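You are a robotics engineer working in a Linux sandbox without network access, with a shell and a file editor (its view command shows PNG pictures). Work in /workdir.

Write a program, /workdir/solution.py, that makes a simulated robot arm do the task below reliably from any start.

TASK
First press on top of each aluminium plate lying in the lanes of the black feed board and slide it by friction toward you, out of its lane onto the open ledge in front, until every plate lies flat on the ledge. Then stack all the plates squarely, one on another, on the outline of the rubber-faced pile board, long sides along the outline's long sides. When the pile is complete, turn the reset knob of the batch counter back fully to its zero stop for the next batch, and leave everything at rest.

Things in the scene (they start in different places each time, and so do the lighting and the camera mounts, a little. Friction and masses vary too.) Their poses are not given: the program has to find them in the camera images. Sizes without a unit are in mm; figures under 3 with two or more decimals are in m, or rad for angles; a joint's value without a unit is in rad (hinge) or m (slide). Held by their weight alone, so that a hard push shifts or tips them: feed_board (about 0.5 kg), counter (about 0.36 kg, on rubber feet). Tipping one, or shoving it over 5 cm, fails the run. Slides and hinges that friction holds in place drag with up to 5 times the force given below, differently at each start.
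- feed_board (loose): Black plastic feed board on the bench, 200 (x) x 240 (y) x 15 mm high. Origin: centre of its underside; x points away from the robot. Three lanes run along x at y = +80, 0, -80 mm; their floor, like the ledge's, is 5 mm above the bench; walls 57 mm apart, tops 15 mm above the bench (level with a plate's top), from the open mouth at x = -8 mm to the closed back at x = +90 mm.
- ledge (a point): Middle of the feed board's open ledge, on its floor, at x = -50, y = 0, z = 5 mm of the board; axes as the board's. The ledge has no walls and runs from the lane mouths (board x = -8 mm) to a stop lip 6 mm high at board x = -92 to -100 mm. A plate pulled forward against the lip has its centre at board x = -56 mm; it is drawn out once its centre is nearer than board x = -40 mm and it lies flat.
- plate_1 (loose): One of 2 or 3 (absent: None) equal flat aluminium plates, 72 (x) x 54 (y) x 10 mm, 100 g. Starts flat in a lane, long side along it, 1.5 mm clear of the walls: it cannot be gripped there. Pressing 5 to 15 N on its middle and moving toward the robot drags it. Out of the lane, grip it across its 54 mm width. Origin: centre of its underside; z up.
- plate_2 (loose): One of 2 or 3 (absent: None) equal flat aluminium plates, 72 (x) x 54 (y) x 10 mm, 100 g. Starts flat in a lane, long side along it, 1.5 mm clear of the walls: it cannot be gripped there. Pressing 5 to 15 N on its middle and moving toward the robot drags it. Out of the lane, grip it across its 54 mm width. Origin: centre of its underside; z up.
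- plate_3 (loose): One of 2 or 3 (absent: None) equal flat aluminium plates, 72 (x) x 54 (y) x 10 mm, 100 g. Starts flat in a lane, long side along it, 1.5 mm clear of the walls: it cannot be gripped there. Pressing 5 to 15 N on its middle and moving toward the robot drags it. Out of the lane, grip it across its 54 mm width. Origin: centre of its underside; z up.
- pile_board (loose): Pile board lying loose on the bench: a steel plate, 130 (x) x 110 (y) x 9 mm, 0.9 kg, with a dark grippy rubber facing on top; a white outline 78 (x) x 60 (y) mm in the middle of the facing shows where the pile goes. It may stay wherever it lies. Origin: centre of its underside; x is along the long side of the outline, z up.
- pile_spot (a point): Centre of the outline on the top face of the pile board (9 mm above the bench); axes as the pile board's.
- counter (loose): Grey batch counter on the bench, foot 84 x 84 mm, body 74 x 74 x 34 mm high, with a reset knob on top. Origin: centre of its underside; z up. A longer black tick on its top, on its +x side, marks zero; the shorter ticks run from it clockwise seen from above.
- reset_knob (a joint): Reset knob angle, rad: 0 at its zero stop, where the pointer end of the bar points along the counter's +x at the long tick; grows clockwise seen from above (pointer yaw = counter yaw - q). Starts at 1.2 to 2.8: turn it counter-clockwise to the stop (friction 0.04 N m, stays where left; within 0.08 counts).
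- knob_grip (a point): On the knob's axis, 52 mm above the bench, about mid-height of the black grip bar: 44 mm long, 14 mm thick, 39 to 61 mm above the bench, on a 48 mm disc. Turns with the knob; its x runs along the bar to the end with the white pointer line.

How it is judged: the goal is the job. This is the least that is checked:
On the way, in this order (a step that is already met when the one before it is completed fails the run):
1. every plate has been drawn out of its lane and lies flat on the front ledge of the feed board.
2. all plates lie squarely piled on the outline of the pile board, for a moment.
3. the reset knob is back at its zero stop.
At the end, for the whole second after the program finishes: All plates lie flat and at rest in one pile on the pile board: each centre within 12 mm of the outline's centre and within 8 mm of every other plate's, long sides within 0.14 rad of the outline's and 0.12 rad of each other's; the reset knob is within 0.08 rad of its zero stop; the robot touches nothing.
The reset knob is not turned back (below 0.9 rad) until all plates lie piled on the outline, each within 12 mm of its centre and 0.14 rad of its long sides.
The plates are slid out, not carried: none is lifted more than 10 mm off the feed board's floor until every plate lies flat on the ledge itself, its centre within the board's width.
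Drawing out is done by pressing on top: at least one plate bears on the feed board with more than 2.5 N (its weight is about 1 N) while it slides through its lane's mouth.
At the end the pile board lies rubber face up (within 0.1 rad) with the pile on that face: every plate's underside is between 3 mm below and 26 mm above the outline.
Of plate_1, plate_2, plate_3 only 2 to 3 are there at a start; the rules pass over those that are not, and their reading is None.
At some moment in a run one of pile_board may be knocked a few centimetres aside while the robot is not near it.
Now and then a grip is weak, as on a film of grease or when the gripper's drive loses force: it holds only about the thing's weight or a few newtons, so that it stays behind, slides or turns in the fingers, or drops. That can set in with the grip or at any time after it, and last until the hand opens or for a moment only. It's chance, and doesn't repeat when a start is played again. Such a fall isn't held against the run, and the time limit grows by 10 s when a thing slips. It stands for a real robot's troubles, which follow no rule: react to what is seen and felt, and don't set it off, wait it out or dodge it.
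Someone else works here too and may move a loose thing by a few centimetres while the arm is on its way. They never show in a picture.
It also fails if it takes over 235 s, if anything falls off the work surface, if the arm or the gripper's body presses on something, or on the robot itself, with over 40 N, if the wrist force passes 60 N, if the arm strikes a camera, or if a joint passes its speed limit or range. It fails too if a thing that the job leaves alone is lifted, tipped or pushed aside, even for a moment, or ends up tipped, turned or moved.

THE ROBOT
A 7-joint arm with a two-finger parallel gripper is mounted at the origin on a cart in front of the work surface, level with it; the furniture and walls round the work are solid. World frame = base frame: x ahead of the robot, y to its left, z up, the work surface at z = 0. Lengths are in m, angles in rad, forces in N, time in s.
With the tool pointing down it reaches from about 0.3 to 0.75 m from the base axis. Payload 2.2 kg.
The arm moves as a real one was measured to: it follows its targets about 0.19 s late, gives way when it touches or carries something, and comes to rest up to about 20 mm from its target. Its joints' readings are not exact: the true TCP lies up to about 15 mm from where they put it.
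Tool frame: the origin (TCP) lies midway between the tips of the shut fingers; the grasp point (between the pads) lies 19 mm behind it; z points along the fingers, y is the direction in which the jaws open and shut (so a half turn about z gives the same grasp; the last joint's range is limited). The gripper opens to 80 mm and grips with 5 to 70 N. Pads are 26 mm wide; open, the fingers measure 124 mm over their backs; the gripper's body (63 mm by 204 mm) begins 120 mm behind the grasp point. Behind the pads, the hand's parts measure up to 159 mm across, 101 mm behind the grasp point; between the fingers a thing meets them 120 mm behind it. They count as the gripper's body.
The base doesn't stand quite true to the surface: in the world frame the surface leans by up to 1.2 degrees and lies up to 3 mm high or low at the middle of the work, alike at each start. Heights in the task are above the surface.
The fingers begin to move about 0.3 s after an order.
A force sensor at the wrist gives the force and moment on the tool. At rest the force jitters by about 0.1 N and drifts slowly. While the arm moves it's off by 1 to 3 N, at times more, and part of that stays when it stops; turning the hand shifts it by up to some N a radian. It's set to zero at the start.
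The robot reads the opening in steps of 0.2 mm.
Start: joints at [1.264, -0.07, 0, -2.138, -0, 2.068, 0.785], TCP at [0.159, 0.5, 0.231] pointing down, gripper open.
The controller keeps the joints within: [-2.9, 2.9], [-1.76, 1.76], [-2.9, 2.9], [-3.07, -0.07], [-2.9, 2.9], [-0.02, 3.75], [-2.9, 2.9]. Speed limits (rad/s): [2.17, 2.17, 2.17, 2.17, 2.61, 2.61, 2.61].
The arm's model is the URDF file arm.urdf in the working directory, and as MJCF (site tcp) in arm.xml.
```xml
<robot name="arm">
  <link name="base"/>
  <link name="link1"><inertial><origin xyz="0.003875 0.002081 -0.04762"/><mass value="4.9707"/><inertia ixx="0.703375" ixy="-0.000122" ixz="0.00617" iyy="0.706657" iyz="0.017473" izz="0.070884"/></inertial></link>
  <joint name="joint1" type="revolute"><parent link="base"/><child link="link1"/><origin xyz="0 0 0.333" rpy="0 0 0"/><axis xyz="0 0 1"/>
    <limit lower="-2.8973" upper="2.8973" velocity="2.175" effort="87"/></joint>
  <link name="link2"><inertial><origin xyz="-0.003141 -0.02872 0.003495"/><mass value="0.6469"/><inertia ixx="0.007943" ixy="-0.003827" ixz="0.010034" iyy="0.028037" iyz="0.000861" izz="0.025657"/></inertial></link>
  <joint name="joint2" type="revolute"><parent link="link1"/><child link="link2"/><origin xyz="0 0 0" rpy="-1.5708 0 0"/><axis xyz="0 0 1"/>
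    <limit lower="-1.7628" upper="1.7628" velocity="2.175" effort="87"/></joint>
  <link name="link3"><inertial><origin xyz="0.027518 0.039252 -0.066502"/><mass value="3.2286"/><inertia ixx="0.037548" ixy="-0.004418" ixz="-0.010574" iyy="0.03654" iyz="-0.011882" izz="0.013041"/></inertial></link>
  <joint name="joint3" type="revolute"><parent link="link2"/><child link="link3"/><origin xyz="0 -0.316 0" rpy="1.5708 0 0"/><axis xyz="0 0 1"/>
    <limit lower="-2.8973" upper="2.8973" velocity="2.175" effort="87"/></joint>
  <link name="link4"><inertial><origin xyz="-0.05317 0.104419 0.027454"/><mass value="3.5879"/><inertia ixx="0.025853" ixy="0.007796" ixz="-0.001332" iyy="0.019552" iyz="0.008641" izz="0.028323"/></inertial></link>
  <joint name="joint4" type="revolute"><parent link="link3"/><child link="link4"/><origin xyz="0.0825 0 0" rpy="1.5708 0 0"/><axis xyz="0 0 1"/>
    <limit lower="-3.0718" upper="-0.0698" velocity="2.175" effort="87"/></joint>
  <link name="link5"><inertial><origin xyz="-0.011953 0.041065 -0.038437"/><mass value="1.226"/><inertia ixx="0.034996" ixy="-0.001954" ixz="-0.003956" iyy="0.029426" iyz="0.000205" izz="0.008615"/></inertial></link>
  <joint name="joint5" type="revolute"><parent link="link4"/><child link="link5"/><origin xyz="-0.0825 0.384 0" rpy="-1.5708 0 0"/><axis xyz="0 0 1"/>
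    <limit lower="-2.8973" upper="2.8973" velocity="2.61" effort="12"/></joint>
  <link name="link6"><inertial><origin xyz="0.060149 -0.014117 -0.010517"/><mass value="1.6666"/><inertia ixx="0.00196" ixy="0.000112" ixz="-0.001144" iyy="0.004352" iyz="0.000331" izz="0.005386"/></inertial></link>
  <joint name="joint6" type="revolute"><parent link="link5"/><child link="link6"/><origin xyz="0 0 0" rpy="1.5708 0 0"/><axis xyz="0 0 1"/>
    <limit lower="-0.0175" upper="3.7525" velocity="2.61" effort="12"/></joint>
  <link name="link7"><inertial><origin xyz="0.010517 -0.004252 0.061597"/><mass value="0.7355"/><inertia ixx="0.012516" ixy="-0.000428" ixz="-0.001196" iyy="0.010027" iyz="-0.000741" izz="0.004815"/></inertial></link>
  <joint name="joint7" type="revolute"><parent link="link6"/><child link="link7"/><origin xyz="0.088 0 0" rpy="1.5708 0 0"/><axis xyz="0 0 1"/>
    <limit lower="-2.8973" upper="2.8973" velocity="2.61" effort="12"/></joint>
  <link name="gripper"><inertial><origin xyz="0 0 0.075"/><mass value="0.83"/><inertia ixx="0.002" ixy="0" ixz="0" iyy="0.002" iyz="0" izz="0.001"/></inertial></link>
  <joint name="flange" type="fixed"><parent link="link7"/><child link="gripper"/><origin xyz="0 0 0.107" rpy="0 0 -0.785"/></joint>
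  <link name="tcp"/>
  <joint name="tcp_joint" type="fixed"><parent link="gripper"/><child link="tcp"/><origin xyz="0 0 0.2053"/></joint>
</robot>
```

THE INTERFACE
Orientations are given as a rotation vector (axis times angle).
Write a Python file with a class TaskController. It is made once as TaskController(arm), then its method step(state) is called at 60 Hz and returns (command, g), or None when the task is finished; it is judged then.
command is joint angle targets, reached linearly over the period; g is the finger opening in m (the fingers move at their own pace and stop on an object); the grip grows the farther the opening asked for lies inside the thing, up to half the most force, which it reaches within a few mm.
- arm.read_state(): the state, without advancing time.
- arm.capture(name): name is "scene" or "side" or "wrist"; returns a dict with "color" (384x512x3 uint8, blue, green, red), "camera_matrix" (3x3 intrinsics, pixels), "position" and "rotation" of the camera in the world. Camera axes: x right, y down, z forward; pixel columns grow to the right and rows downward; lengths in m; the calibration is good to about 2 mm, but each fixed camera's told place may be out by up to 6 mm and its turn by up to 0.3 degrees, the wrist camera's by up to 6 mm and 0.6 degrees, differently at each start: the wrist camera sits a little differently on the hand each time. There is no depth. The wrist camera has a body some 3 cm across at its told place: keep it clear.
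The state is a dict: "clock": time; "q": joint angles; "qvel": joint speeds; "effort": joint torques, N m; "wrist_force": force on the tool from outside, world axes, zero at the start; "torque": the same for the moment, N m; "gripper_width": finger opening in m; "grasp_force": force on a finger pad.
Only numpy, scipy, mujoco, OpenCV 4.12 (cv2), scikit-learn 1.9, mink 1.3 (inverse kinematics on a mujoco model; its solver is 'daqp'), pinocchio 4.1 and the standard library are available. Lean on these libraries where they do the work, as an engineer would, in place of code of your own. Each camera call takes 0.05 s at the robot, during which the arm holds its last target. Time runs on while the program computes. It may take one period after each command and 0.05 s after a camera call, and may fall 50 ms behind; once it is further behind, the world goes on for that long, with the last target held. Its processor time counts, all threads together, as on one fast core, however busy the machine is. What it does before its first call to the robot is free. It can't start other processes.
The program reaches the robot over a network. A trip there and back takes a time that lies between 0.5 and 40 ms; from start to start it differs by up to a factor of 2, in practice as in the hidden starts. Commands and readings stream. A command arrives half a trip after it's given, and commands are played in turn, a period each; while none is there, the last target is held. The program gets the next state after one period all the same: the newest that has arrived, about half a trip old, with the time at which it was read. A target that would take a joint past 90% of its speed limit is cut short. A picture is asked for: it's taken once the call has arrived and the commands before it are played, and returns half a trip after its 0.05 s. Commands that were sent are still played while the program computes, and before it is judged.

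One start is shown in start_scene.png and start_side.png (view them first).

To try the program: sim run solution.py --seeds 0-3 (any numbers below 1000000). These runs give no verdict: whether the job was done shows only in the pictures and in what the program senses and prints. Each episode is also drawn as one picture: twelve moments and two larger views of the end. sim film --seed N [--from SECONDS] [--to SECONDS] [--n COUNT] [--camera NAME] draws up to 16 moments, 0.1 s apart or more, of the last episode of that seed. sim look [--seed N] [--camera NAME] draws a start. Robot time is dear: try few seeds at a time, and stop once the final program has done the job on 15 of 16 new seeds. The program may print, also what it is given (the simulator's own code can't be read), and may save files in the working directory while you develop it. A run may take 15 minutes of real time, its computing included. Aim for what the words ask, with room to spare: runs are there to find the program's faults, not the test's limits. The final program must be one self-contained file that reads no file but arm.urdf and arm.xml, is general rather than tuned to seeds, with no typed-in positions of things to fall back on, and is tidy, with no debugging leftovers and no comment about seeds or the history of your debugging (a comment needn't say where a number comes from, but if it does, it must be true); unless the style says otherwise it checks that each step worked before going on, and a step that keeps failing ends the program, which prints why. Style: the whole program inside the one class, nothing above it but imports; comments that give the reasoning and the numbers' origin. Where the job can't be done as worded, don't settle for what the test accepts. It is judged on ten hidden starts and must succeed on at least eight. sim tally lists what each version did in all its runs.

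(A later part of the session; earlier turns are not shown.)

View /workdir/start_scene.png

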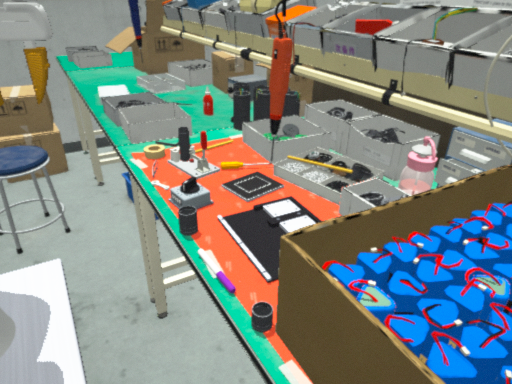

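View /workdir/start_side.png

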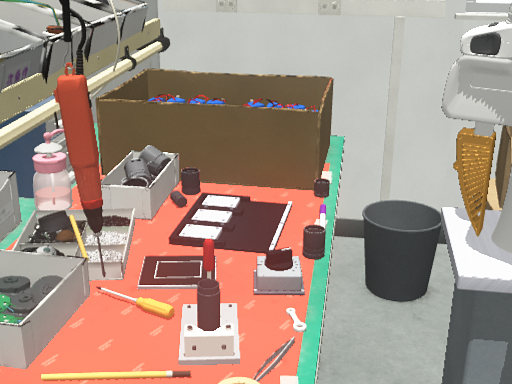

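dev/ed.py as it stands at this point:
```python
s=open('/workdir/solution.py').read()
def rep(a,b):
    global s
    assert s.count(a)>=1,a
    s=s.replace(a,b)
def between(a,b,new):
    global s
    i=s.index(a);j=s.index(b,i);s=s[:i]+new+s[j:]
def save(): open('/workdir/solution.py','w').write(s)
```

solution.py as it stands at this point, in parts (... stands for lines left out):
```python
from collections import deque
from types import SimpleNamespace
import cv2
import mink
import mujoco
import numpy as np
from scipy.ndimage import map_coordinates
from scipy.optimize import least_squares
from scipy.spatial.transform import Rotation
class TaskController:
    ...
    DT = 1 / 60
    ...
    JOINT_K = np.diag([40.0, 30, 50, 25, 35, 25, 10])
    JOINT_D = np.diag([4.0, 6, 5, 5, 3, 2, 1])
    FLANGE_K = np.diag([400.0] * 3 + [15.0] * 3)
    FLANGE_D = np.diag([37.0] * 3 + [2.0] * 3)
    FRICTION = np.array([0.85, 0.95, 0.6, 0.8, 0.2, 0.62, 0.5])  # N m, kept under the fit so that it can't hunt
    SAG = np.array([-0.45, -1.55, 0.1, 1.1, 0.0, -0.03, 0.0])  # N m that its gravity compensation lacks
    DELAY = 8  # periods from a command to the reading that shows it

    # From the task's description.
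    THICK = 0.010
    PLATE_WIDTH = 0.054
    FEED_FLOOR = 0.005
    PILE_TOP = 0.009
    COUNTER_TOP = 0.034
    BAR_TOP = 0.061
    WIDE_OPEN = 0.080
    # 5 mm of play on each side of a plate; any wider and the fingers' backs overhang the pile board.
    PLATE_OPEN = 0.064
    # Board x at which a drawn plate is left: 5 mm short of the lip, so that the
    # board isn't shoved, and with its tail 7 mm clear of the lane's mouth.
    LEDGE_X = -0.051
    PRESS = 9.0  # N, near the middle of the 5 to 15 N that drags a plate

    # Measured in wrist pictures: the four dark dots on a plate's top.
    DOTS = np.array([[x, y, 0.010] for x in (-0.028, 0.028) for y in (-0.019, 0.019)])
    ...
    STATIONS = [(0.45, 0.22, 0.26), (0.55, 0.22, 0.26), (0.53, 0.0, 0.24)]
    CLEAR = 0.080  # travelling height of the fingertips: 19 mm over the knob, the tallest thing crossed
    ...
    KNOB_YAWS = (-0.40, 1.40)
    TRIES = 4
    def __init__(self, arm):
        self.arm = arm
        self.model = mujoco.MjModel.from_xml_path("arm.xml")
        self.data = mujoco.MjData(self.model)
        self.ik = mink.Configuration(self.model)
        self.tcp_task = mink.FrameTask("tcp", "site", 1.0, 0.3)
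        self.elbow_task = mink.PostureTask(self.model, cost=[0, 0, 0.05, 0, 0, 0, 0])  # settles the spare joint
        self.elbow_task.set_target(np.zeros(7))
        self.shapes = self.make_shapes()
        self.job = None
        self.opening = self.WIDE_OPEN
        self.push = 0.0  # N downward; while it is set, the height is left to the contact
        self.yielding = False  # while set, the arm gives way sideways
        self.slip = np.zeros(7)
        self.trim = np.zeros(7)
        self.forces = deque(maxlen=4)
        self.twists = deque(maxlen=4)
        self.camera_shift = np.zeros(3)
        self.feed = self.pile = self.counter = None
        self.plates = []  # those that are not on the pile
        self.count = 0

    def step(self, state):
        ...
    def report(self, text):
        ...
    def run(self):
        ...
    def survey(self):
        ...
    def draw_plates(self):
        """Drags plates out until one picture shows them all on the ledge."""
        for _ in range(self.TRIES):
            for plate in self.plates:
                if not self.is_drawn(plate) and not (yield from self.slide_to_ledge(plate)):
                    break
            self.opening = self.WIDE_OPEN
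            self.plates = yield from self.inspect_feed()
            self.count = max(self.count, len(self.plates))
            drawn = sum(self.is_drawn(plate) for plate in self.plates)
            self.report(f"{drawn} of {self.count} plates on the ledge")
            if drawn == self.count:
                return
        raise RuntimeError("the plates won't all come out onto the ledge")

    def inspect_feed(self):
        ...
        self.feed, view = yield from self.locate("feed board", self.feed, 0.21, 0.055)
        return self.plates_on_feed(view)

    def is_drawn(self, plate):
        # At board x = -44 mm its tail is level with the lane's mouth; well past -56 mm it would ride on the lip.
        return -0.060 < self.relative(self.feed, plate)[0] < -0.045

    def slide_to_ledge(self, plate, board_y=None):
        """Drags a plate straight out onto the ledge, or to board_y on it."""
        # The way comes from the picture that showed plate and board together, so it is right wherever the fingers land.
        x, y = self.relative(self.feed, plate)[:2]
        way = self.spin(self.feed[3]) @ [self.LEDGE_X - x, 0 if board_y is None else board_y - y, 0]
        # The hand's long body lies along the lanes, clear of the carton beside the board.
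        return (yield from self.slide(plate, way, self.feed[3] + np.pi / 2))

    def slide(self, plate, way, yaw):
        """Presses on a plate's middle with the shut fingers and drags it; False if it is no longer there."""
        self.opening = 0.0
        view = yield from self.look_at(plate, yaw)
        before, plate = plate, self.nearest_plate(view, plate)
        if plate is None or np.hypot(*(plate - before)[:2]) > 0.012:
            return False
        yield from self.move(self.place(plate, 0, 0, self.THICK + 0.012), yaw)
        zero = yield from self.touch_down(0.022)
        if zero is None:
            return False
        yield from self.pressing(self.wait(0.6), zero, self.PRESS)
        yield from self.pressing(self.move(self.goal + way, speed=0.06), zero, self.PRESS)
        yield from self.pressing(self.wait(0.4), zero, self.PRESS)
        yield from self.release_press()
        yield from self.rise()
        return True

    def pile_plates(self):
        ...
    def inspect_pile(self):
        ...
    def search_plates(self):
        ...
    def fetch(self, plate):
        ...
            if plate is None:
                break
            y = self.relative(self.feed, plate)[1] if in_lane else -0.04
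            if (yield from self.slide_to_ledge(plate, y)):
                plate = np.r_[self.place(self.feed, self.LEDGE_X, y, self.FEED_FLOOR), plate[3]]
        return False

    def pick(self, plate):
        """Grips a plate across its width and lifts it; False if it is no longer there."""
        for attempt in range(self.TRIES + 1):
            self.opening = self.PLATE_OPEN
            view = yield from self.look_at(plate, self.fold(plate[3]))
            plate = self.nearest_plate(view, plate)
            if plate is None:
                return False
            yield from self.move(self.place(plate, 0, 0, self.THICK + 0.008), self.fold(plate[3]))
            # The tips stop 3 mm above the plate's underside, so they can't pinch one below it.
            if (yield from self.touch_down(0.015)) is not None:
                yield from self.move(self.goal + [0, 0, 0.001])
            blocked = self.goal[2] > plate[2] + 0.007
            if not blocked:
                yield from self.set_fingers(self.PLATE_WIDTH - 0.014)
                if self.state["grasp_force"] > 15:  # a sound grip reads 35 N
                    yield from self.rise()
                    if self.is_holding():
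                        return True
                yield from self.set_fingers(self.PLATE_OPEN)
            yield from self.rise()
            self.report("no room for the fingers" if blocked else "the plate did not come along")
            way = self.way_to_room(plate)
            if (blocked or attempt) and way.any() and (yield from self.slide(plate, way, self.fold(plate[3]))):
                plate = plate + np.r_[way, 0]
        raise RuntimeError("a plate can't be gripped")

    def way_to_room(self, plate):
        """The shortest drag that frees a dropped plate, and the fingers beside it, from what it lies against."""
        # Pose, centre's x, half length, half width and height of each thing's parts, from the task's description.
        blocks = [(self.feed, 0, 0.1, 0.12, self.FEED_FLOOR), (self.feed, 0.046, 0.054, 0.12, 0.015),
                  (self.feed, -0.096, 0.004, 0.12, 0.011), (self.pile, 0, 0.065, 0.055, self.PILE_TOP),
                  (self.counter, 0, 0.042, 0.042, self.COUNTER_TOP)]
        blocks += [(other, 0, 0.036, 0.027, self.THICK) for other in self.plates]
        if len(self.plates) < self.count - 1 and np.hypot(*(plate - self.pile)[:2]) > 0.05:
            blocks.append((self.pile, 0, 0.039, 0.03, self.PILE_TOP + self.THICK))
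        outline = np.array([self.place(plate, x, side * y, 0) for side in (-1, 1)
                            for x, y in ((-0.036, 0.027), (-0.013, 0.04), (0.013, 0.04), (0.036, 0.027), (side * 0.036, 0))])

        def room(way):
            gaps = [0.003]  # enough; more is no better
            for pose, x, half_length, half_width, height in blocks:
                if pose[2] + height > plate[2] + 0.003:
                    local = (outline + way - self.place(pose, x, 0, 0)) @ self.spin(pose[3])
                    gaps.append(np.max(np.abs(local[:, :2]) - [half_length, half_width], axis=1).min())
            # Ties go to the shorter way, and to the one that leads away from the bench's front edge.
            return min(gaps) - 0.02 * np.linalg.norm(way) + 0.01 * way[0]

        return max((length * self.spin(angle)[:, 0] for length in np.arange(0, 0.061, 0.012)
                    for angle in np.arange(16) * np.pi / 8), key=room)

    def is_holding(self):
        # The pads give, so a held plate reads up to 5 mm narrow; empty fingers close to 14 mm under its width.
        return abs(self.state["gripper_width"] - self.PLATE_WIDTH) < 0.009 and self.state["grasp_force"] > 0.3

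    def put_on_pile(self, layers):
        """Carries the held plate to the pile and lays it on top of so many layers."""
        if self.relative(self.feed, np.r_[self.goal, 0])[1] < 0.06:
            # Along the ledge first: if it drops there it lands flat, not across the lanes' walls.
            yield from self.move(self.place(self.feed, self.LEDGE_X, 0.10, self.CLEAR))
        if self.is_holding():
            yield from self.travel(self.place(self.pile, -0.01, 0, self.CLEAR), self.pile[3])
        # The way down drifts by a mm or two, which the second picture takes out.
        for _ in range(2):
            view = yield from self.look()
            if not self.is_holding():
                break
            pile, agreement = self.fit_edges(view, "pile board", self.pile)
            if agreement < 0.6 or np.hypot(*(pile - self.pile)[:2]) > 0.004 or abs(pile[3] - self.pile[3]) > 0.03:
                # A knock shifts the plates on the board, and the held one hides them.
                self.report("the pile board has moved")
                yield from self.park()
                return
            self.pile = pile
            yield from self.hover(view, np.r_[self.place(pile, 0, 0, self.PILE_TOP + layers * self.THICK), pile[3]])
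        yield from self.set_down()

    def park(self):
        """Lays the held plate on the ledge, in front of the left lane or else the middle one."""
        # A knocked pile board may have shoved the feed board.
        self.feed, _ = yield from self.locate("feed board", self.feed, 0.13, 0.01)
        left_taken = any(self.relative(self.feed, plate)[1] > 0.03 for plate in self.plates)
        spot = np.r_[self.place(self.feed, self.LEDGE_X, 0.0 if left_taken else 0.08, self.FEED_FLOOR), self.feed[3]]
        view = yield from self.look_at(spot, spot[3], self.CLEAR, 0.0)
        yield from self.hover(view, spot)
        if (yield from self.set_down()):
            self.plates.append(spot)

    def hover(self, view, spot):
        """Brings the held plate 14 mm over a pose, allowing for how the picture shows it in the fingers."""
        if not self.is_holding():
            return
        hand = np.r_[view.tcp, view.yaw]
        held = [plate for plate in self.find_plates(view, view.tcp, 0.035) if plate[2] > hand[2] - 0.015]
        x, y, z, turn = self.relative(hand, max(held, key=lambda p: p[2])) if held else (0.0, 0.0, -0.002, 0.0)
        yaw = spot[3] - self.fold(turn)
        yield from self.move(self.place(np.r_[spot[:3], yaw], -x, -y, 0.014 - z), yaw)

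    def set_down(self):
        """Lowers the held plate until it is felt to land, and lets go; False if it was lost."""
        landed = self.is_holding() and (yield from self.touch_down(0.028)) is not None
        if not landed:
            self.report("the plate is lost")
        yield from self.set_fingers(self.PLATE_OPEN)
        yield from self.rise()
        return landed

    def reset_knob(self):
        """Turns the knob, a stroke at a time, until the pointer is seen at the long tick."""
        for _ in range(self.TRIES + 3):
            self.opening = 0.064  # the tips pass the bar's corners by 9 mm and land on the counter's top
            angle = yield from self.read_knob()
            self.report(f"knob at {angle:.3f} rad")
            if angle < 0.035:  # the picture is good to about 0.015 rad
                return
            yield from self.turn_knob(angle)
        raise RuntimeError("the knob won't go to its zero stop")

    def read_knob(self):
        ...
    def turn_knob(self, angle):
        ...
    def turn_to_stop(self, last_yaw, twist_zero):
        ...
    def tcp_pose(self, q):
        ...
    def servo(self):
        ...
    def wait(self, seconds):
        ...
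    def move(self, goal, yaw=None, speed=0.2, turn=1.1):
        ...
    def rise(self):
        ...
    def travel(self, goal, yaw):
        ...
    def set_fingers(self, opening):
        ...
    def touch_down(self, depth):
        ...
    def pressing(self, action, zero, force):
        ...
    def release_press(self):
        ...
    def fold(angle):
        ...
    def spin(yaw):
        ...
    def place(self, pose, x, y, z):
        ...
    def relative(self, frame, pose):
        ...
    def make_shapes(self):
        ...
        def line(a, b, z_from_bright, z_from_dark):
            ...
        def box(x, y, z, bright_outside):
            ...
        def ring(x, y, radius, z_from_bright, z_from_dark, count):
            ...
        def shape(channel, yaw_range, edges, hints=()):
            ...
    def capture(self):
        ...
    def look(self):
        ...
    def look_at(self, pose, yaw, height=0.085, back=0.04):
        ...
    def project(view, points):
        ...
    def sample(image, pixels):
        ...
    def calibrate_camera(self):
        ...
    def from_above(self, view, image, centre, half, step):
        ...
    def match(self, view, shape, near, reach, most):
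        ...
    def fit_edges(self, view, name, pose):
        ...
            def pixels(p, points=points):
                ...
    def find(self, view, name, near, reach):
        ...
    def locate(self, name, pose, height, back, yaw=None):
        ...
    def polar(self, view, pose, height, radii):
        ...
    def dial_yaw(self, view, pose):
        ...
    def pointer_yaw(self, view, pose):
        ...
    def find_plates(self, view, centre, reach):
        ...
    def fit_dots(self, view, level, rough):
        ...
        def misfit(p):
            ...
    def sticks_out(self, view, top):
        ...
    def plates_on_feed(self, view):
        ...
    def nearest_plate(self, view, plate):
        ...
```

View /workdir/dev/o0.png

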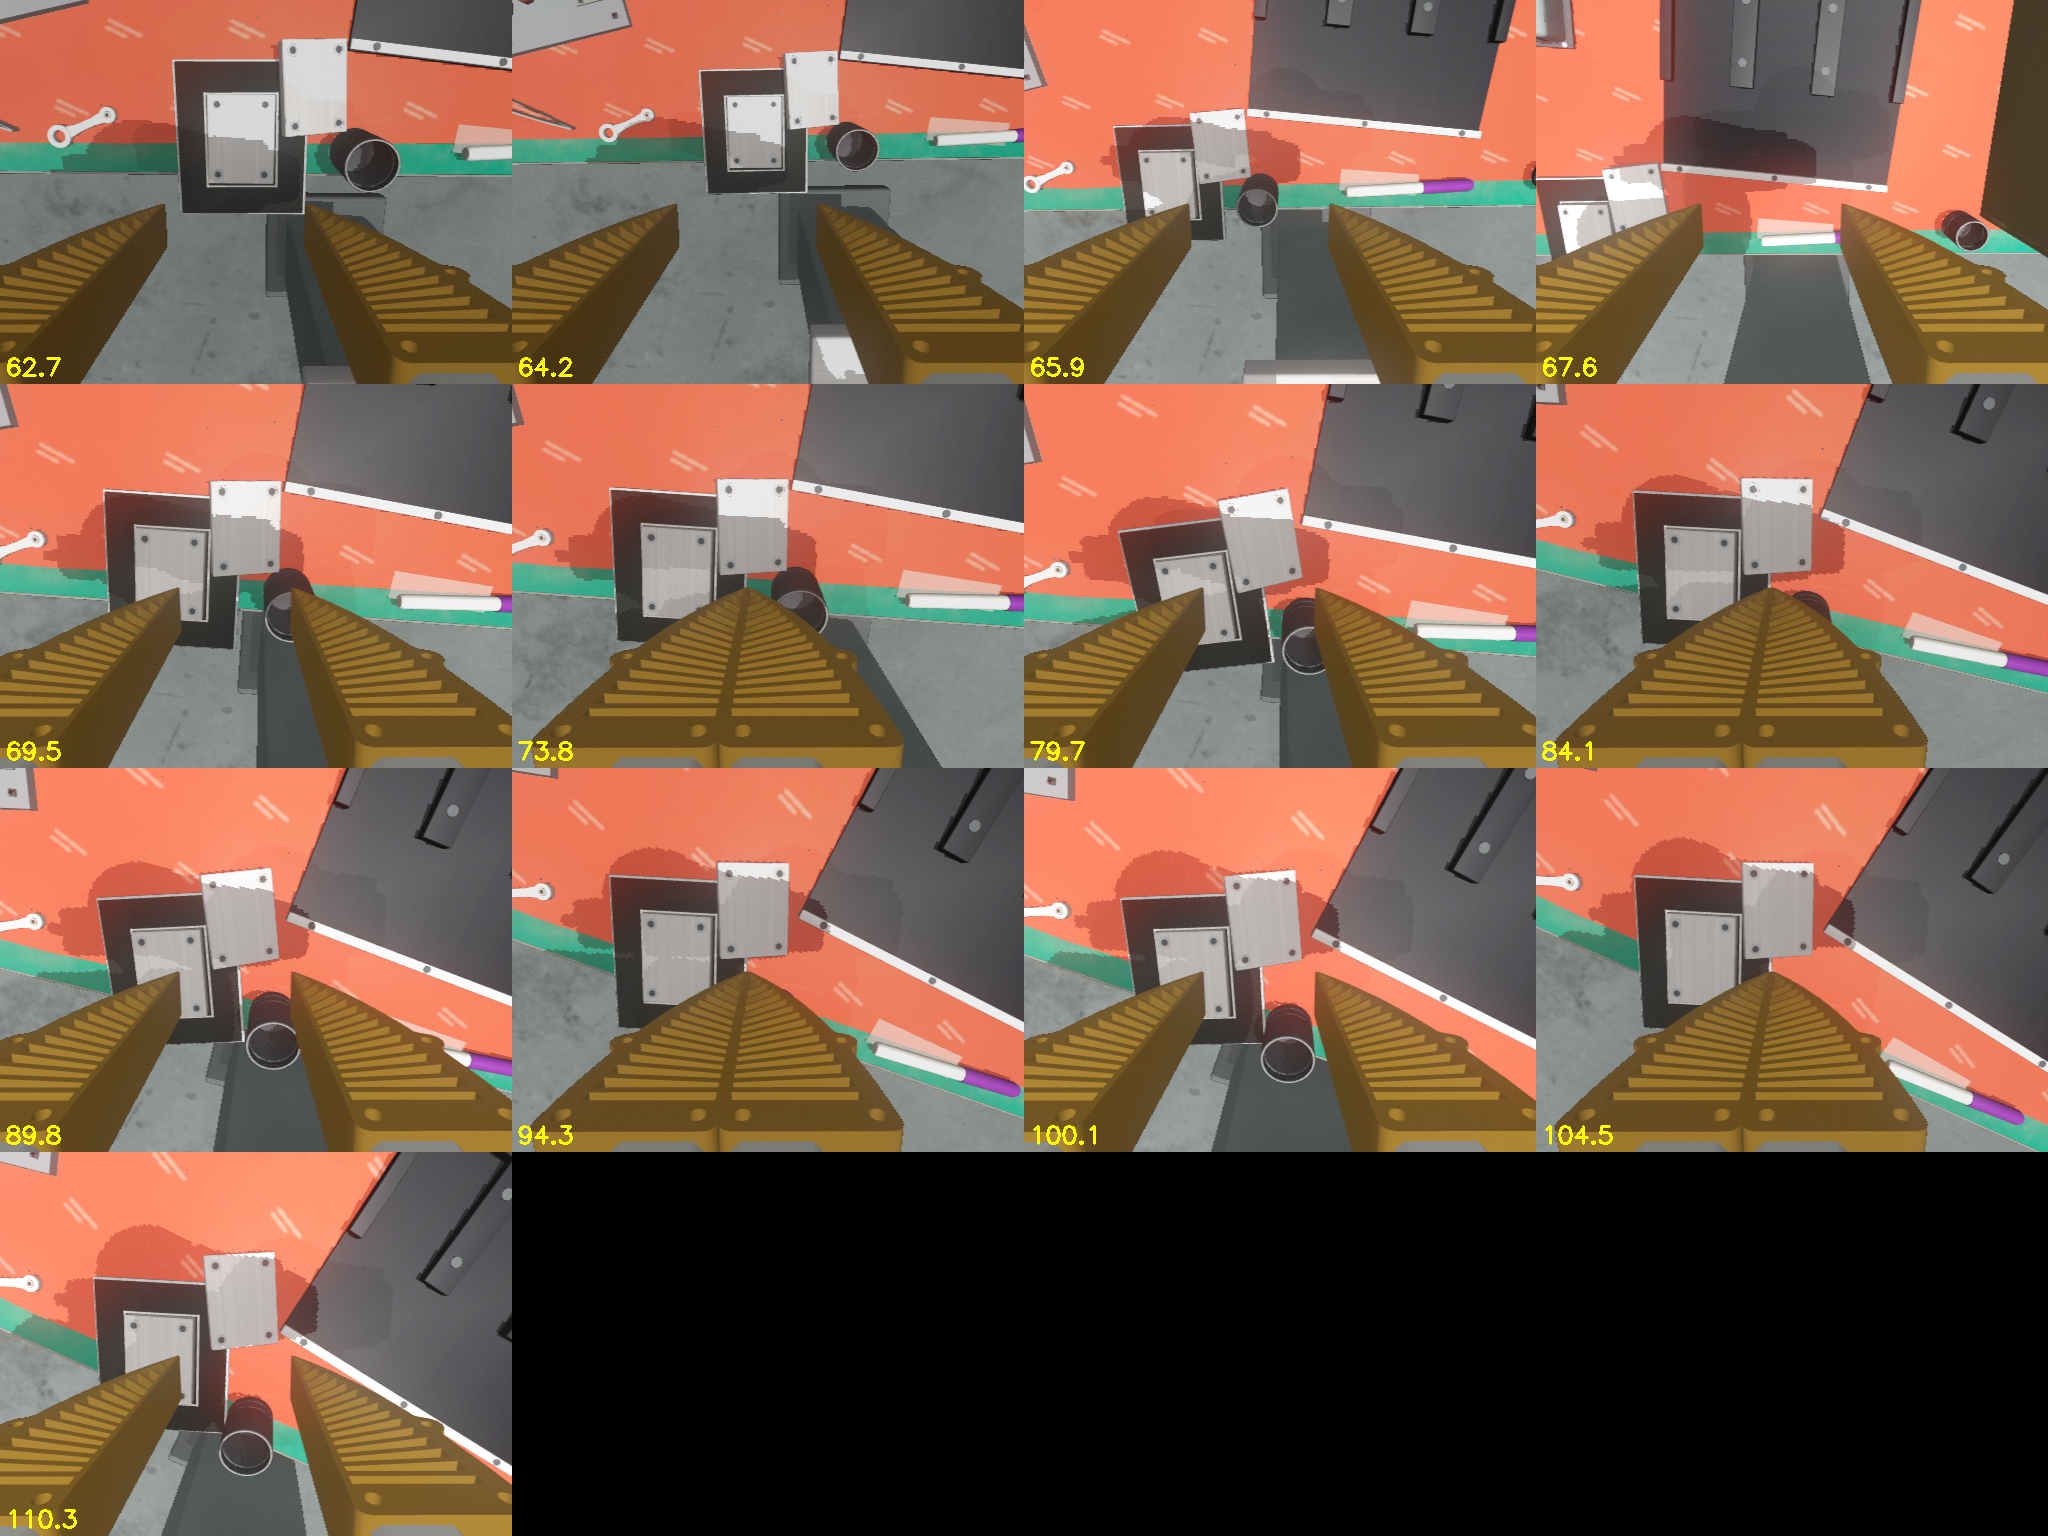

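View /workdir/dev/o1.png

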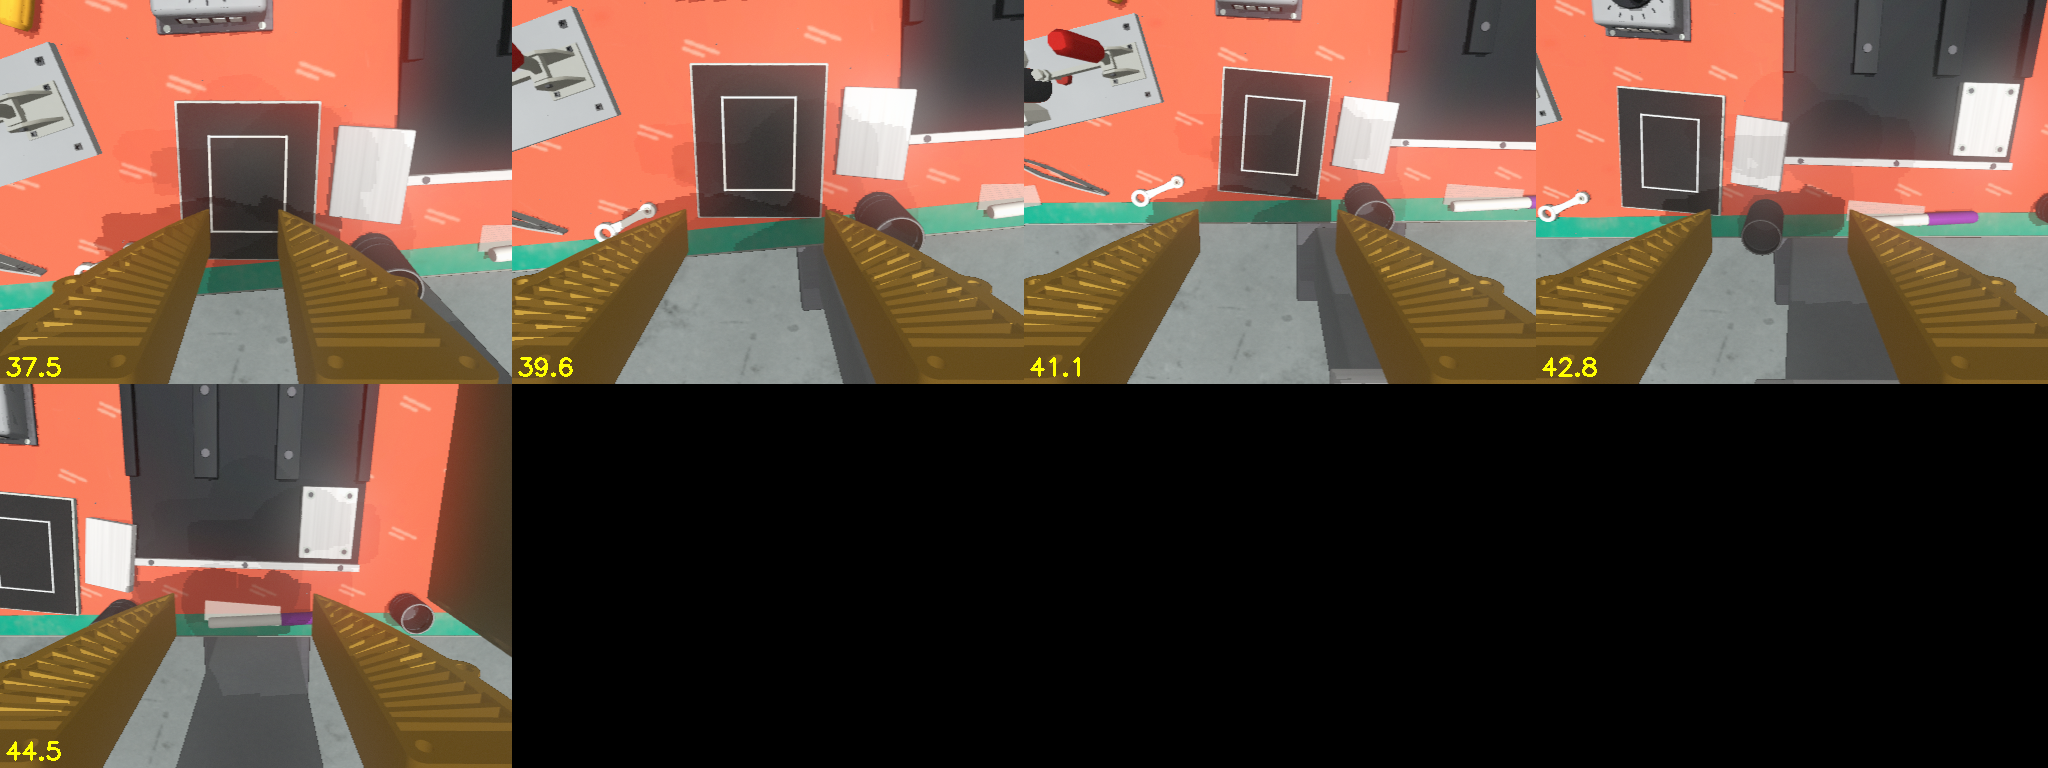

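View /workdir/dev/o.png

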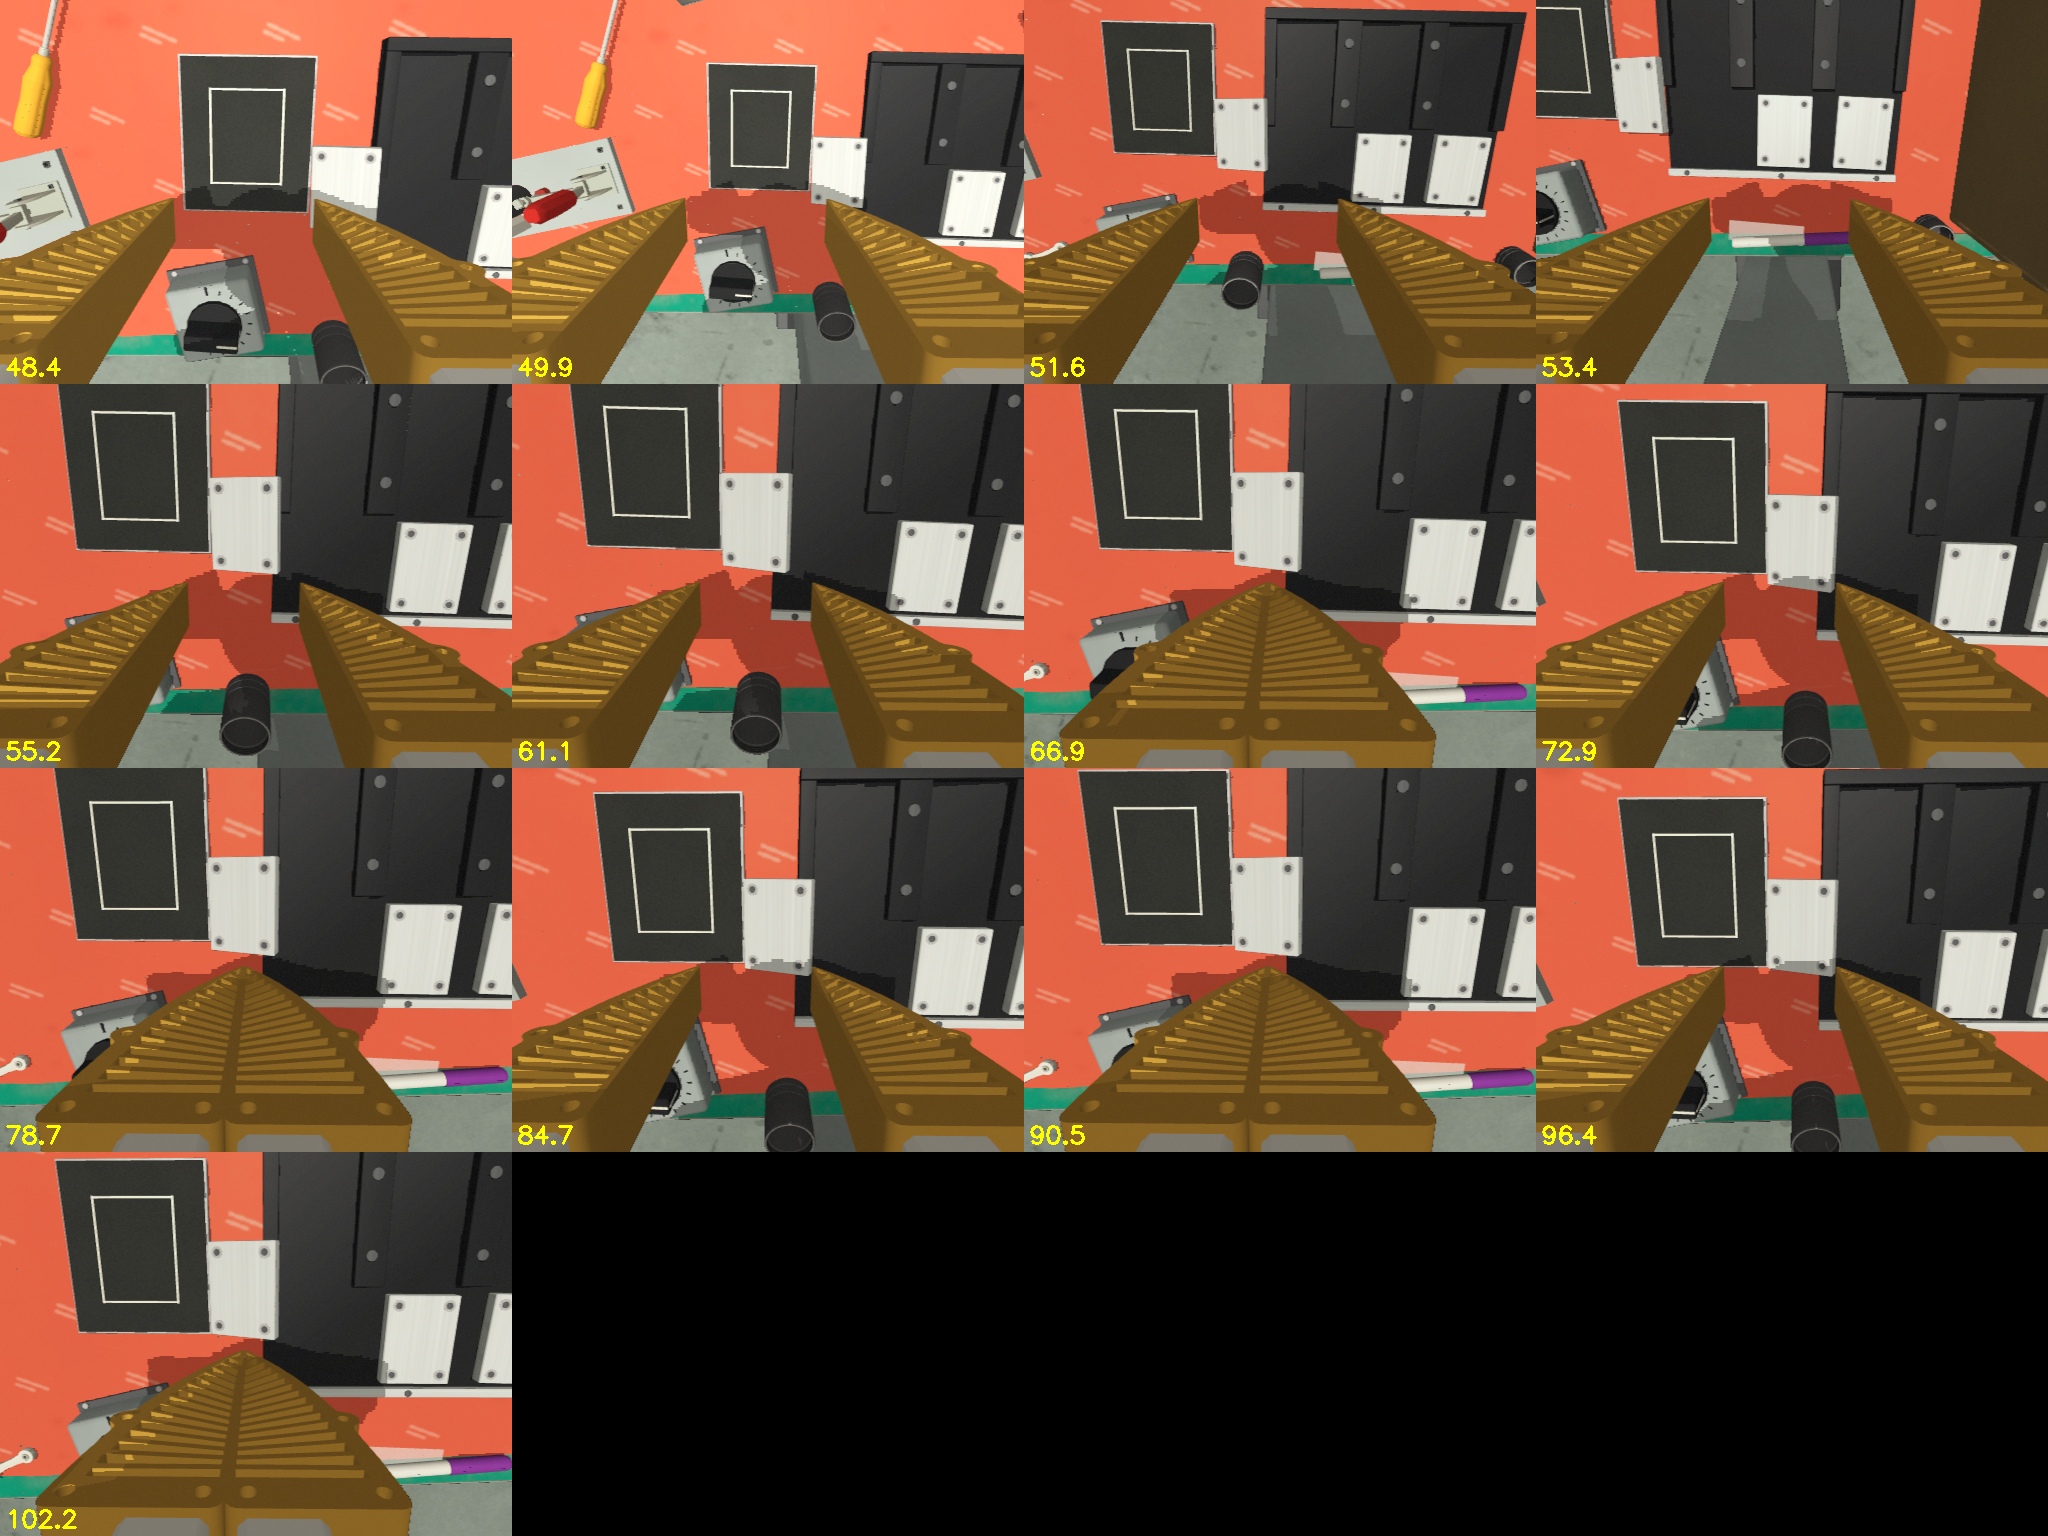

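```bash
cd /workdir/dev; python - <<'E'
from ed import *
between("    def pick(self, plate):","    def put_on_pile",'''    def pick(self, plate):
        """Grips a plate across its width and lifts it. False if it is no longer there, or had to be moved first."""
        by_ends = False
        for attempt in range(self.TRIES + 2):
            self.span = self.PLATE_LENGTH if by_ends else self.PLATE_WIDTH
            self.opening = self.grip_opening()
            turn = np.pi / 2 if by_ends else 0.0
            view = yield from self.look_at(plate, self.fold(plate[3] + turn))
            plate = self.nearest_plate(view, plate)
            if plate is None:
                return False
            yaw = self.yaw + self.fold(plate[3] + turn - self.yaw)
            yield from self.move(self.place(plate, 0, 0, self.THICK + 0.008), yaw)
            # The tips stop 3 mm above the plate's underside, so they can't pinch one below it.
            if (yield from self.touch_down(0.015)) is not None:
                yield from self.move(self.goal + [0, 0, 0.001])
            blocked = self.goal[2] > plate[2] + 0.007
            if not blocked:
                yield from self.set_fingers(self.span - 0.014)
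                if self.state["grasp_force"] > 15:  # a sound grip reads 35 N
                    yield from self.rise()
                    if self.is_holding():
                        if by_ends:
                            yield from self.park()
                        return not by_ends
                yield from self.set_fingers(self.grip_opening())
            self.report("no room for the fingers" if blocked else "the plate did not come along")
            # A dropped plate whose side lies against something, or on it, usually has its ends free.
            if blocked or attempt % 2:
                by_ends = not by_ends
        raise RuntimeError("a plate can't be gripped")

    def grip_opening(self):
        # 5 mm of play on each side; any wider and the fingers' backs overhang the pile board.
        return min(self.span + 0.010, self.WIDE_OPEN)

    def is_holding(self):
        # The pads give, so a held plate reads up to 5 mm narrow; empty fingers close to 14 mm under its size.
        return abs(self.state["gripper_width"] - self.span) < 0.009 and self.state["grasp_force"] > 0.3

''')
between("    # 5 mm of play on each side of a plate; any","    # Board x at which","")
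rep("    PLATE_WIDTH = 0.054\n","    PLATE_LENGTH = 0.072\n    PLATE_WIDTH = 0.054\n")
rep("self.set_fingers(self.PLATE_OPEN)","self.set_fingers(self.grip_opening())")
rep("        self.push = 0.0  # N","        self.span = self.PLATE_WIDTH  # the size of the plate between the fingers\n        self.push = 0.0  # N")
between("        spot = np.r_[self.place(self.feed, self.LEDGE_X, 0.0 if left_taken","        yield from self.hover(view, spot)",'''        # The jaws open along the ledge, clear of lip and walls, so a plate held by its ends is laid crosswise.
        spot = np.r_[self.place(self.feed, self.LEDGE_X, 0.0 if left_taken else 0.08, self.FEED_FLOOR),
                     self.feed[3] + self.held_turn()]
        view = yield from self.look_at(spot, self.feed[3], self.CLEAR, 0.0)
''')
rep("""    def hover(self, view, spot):""","""    def held_turn(self):
        return np.pi / 2 if self.span == self.PLATE_LENGTH else 0.0

    def hover(self, view, spot):""")
rep("""            turn = np.pi / 2 if by_ends else 0.0
""","")
rep("self.fold(plate[3] + turn))","self.fold(plate[3] + self.held_turn()))")
rep("self.fold(plate[3] + turn - self.yaw)","self.fold(plate[3] + self.held_turn() - self.yaw)")
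rep("""        x, y, z, turn = self.relative(hand, max(held, key=lambda p: p[2])) if held else (0.0, 0.0, -0.002, 0.0)
        yaw = spot[3] - self.fold(turn)
""","""        x, y, z, turn = self.relative(hand, held[0]) if held else (0.0, 0.0, -0.003, self.held_turn())
        yaw = self.fold(spot[3] - turn)
""")
# one slide routine again
between("    def slide_to_ledge","        self.opening = 0.0\n",'''    def slide(self, plate, board_y=None):
        """Presses on a plate's middle with the shut fingers and drags it onto the ledge, straight or to board_y.

        The way comes from the picture that showed plate and board together, so it is
        right wherever the fingers land. False if the plate is no longer where that showed it.
        """
        x, y = self.relative(self.feed, plate)[:2]
        way = self.spin(self.feed[3]) @ [self.LEDGE_X - x, 0 if board_y is None else board_y - y, 0]
        # The hand's long body lies along the lanes, clear of the carton beside the board.
        yaw = self.feed[3] + np.pi / 2
''')
rep("slide_to_ledge","slide")
save()
E
cd ..; python - <<'E'
s=open('/workdir/dev/wrap.txt').read()
s=s[:s.index("    def way_to_room")]
open('/workdir/dev/wrap.txt','w').write(s)
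E
cat solution.py dev/wrap.txt dev/drop.txt | sed 's/s.at=np.random.default_rng().uniform(0.004,0.15)/s.at=np.random.default_rng().uniform(0.125,0.155)/; s/if s.left:/if s.left and layers==2-s.left:/' > dev/wd.py; sim run dev/wd.py --seeds 14-17
```

```text
seed 14: ran (152.02 s, 9.93 s of it while the program computed)
  peaks (forces smoothed over 0.04 s; joint_speed as a share of its limit): {'wrist_N': 22.77, 'joint_speed': 0.81}; upsets: ['pile_board knocked at 18.7 s']
  printed:
      9.2 s  found 3 plates
     35.7 s  3 of 3 plates on the ledge
     39.2 s  the outline is empty
     45.7 s  the plate did not come along
     50.6 s  INJECT drop at 0.138
     52.0 s  the plate is lost
     54.0 s  the outline is empty
     58.8 s  3 loose plates found
     71.6 s  layer 1 is off by (0.5, -0.2) mm and -0.007 rad
     77.8 s  INJECT drop at 0.140
     79.6 s  the plate is lost
     81.6 s  layer 1 is off by (0.8, -0.3) mm and -0.008 rad
     86.4 s  2 loose plates found
     99.4 s  layer 2 is off by (2.9, -0.1) mm and -0.002 rad
    122.5 s  layer 3 is off by (1.6, -0.1) mm and -0.002 rad
    124.3 s  knob at 2.590 rad
    135.7 s  knob at 1.479 rad
    148.1 s  knob at -0.004 rad
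    149.7 s  layer 3 is off by (1.8, -0.1) mm and -0.003 rad
    149.7 s  done
    dev/r_22089688.pkl
seed 15: ran (132.57 s, 8.11 s of it while the program computed)
  peaks (forces smoothed over 0.04 s; joint_speed as a share of its limit): {'wrist_N': 22.44, 'joint_speed': 0.83}; upsets: ['pile_board knocked at 26.5 s']
  printed:
      9.0 s  found 2 plates
     27.5 s  2 of 2 plates on the ledge
     31.0 s  the outline is empty
     37.0 s  INJECT drop at 0.126
     38.2 s  the plate is lost
     40.2 s  layer 1 is off by (14.1, -21.9) mm and 0.025 rad: the pile is not square
     52.1 s  layer 1 is off by (1.1, 0.5) mm and -0.001 rad
     59.0 s  INJECT drop at 0.134
     60.3 s  the plate is lost
     62.3 s  layer 1 is off by (26.4, -52.2) mm and -0.128 rad: the pile is not square
     66.1 s  no room for the fingers
     81.2 s  layer 1 is off by (1.3, 0.1) mm and -0.002 rad
     94.7 s  layer 2 is off by (2.1, 0.8) mm and -0.005 rad
     96.6 s  knob at 2.128 rad
    107.1 s  knob at 1.690 rad
    118.3 s  knob at 0.105 rad
    128.4 s  knob at -0.005 rad
    130.3 s  layer 2 is off by (2.1, 0.8) mm and -0.005 rad
    130.3 s  done
    dev/r_22069799.pkl
seed 16: ran (109.46 s, 11.82 s of it while the program computed)
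  peaks (forces smoothed over 0.04 s; joint_speed as a share of its limit): {'wrist_N': 11.69, 'joint_speed': 0.81}; upsets: ['pile_board was moved 20 mm at 1.8 s']
  printed:
      9.1 s  found 2 plates
     27.9 s  2 of 2 plates on the ledge
     30.1 s  the outline is empty
     36.0 s  INJECT drop at 0.135
     37.3 s  the plate is lost
     39.3 s  the outline is empty
     44.3 s  1 loose plates found
     66.9 s  layer 1 is off by (1.2, 0.2) mm and -0.002 rad
     71.9 s  0 loose plates found
     74.0 s  layer 1 is off by (1.2, 0.1) mm and -0.004 rad
     79.0 s  0 loose plates found
     81.1 s  layer 1 is off by (0.9, -0.0) mm and -0.003 rad
     86.1 s  0 loose plates found
     88.1 s  layer 1 is off by (1.1, 0.2) mm and -0.004 rad
     93.1 s  0 loose plates found
     95.2 s  layer 1 is off by (1.1, 0.1) mm and -0.003 rad
    100.2 s  0 loose plates found
    102.2 s  layer 1 is off by (1.0, 0.2) mm and -0.003 rad
    107.2 s  0 loose plates found
    107.2 s  stopped: the pile won't come out complete and square
    dev/r_22055495.pkl
seed 17: ran (171.95 s, 10.28 s of it while the program computed)
  peaks (forces smoothed over 0.04 s; joint_speed as a share of its limit): {'wrist_N': 23.29, 'joint_speed': 0.82}; upsets: ['pile_board knocked at 18.0 s']
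  printed:
      9.0 s  found 3 plates
     35.3 s  3 of 3 plates on the ledge
     39.0 s  the outline is empty
     44.7 s  INJECT drop at 0.146
     46.1 s  the plate is lost
     48.1 s  the outline is empty
     53.0 s  3 loose plates found
     57.5 s  no room for the fingers
     72.3 s  the outline is empty
     85.9 s  layer 1 is off by (0.9, -0.3) mm and 0.000 rad
     92.3 s  INJECT drop at 0.151
     94.0 s  the plate is lost
     96.0 s  layer 1 is off by (0.8, -0.3) mm and 0.000 rad
    101.0 s  2 loose plates found
    113.8 s  layer 2 is off by (1.4, 0.3) mm and -0.003 rad
    128.8 s  the plate did not come along
    143.0 s  layer 3 is off by (2.1, 0.2) mm and -0.002 rad
    144.9 s  knob at 1.845 rad
    156.2 s  knob at 0.375 rad
    167.7 s  knob at -0.012 rad
    169.5 s  layer 3 is off by (2.0, 0.3) mm and -0.006 rad
    169.5 s  done
    dev/r_22092026.pkl
seed 14 drawn, picture: /workdir/pics/film_41_14.png
seed 15 drawn, picture: /workdir/pics/film_41_15.png
seed 16 drawn, picture: /workdir/pics/film_41_16.png
seed 17 drawn, picture: /workdir/pics/film_41_17.png
4 run
```

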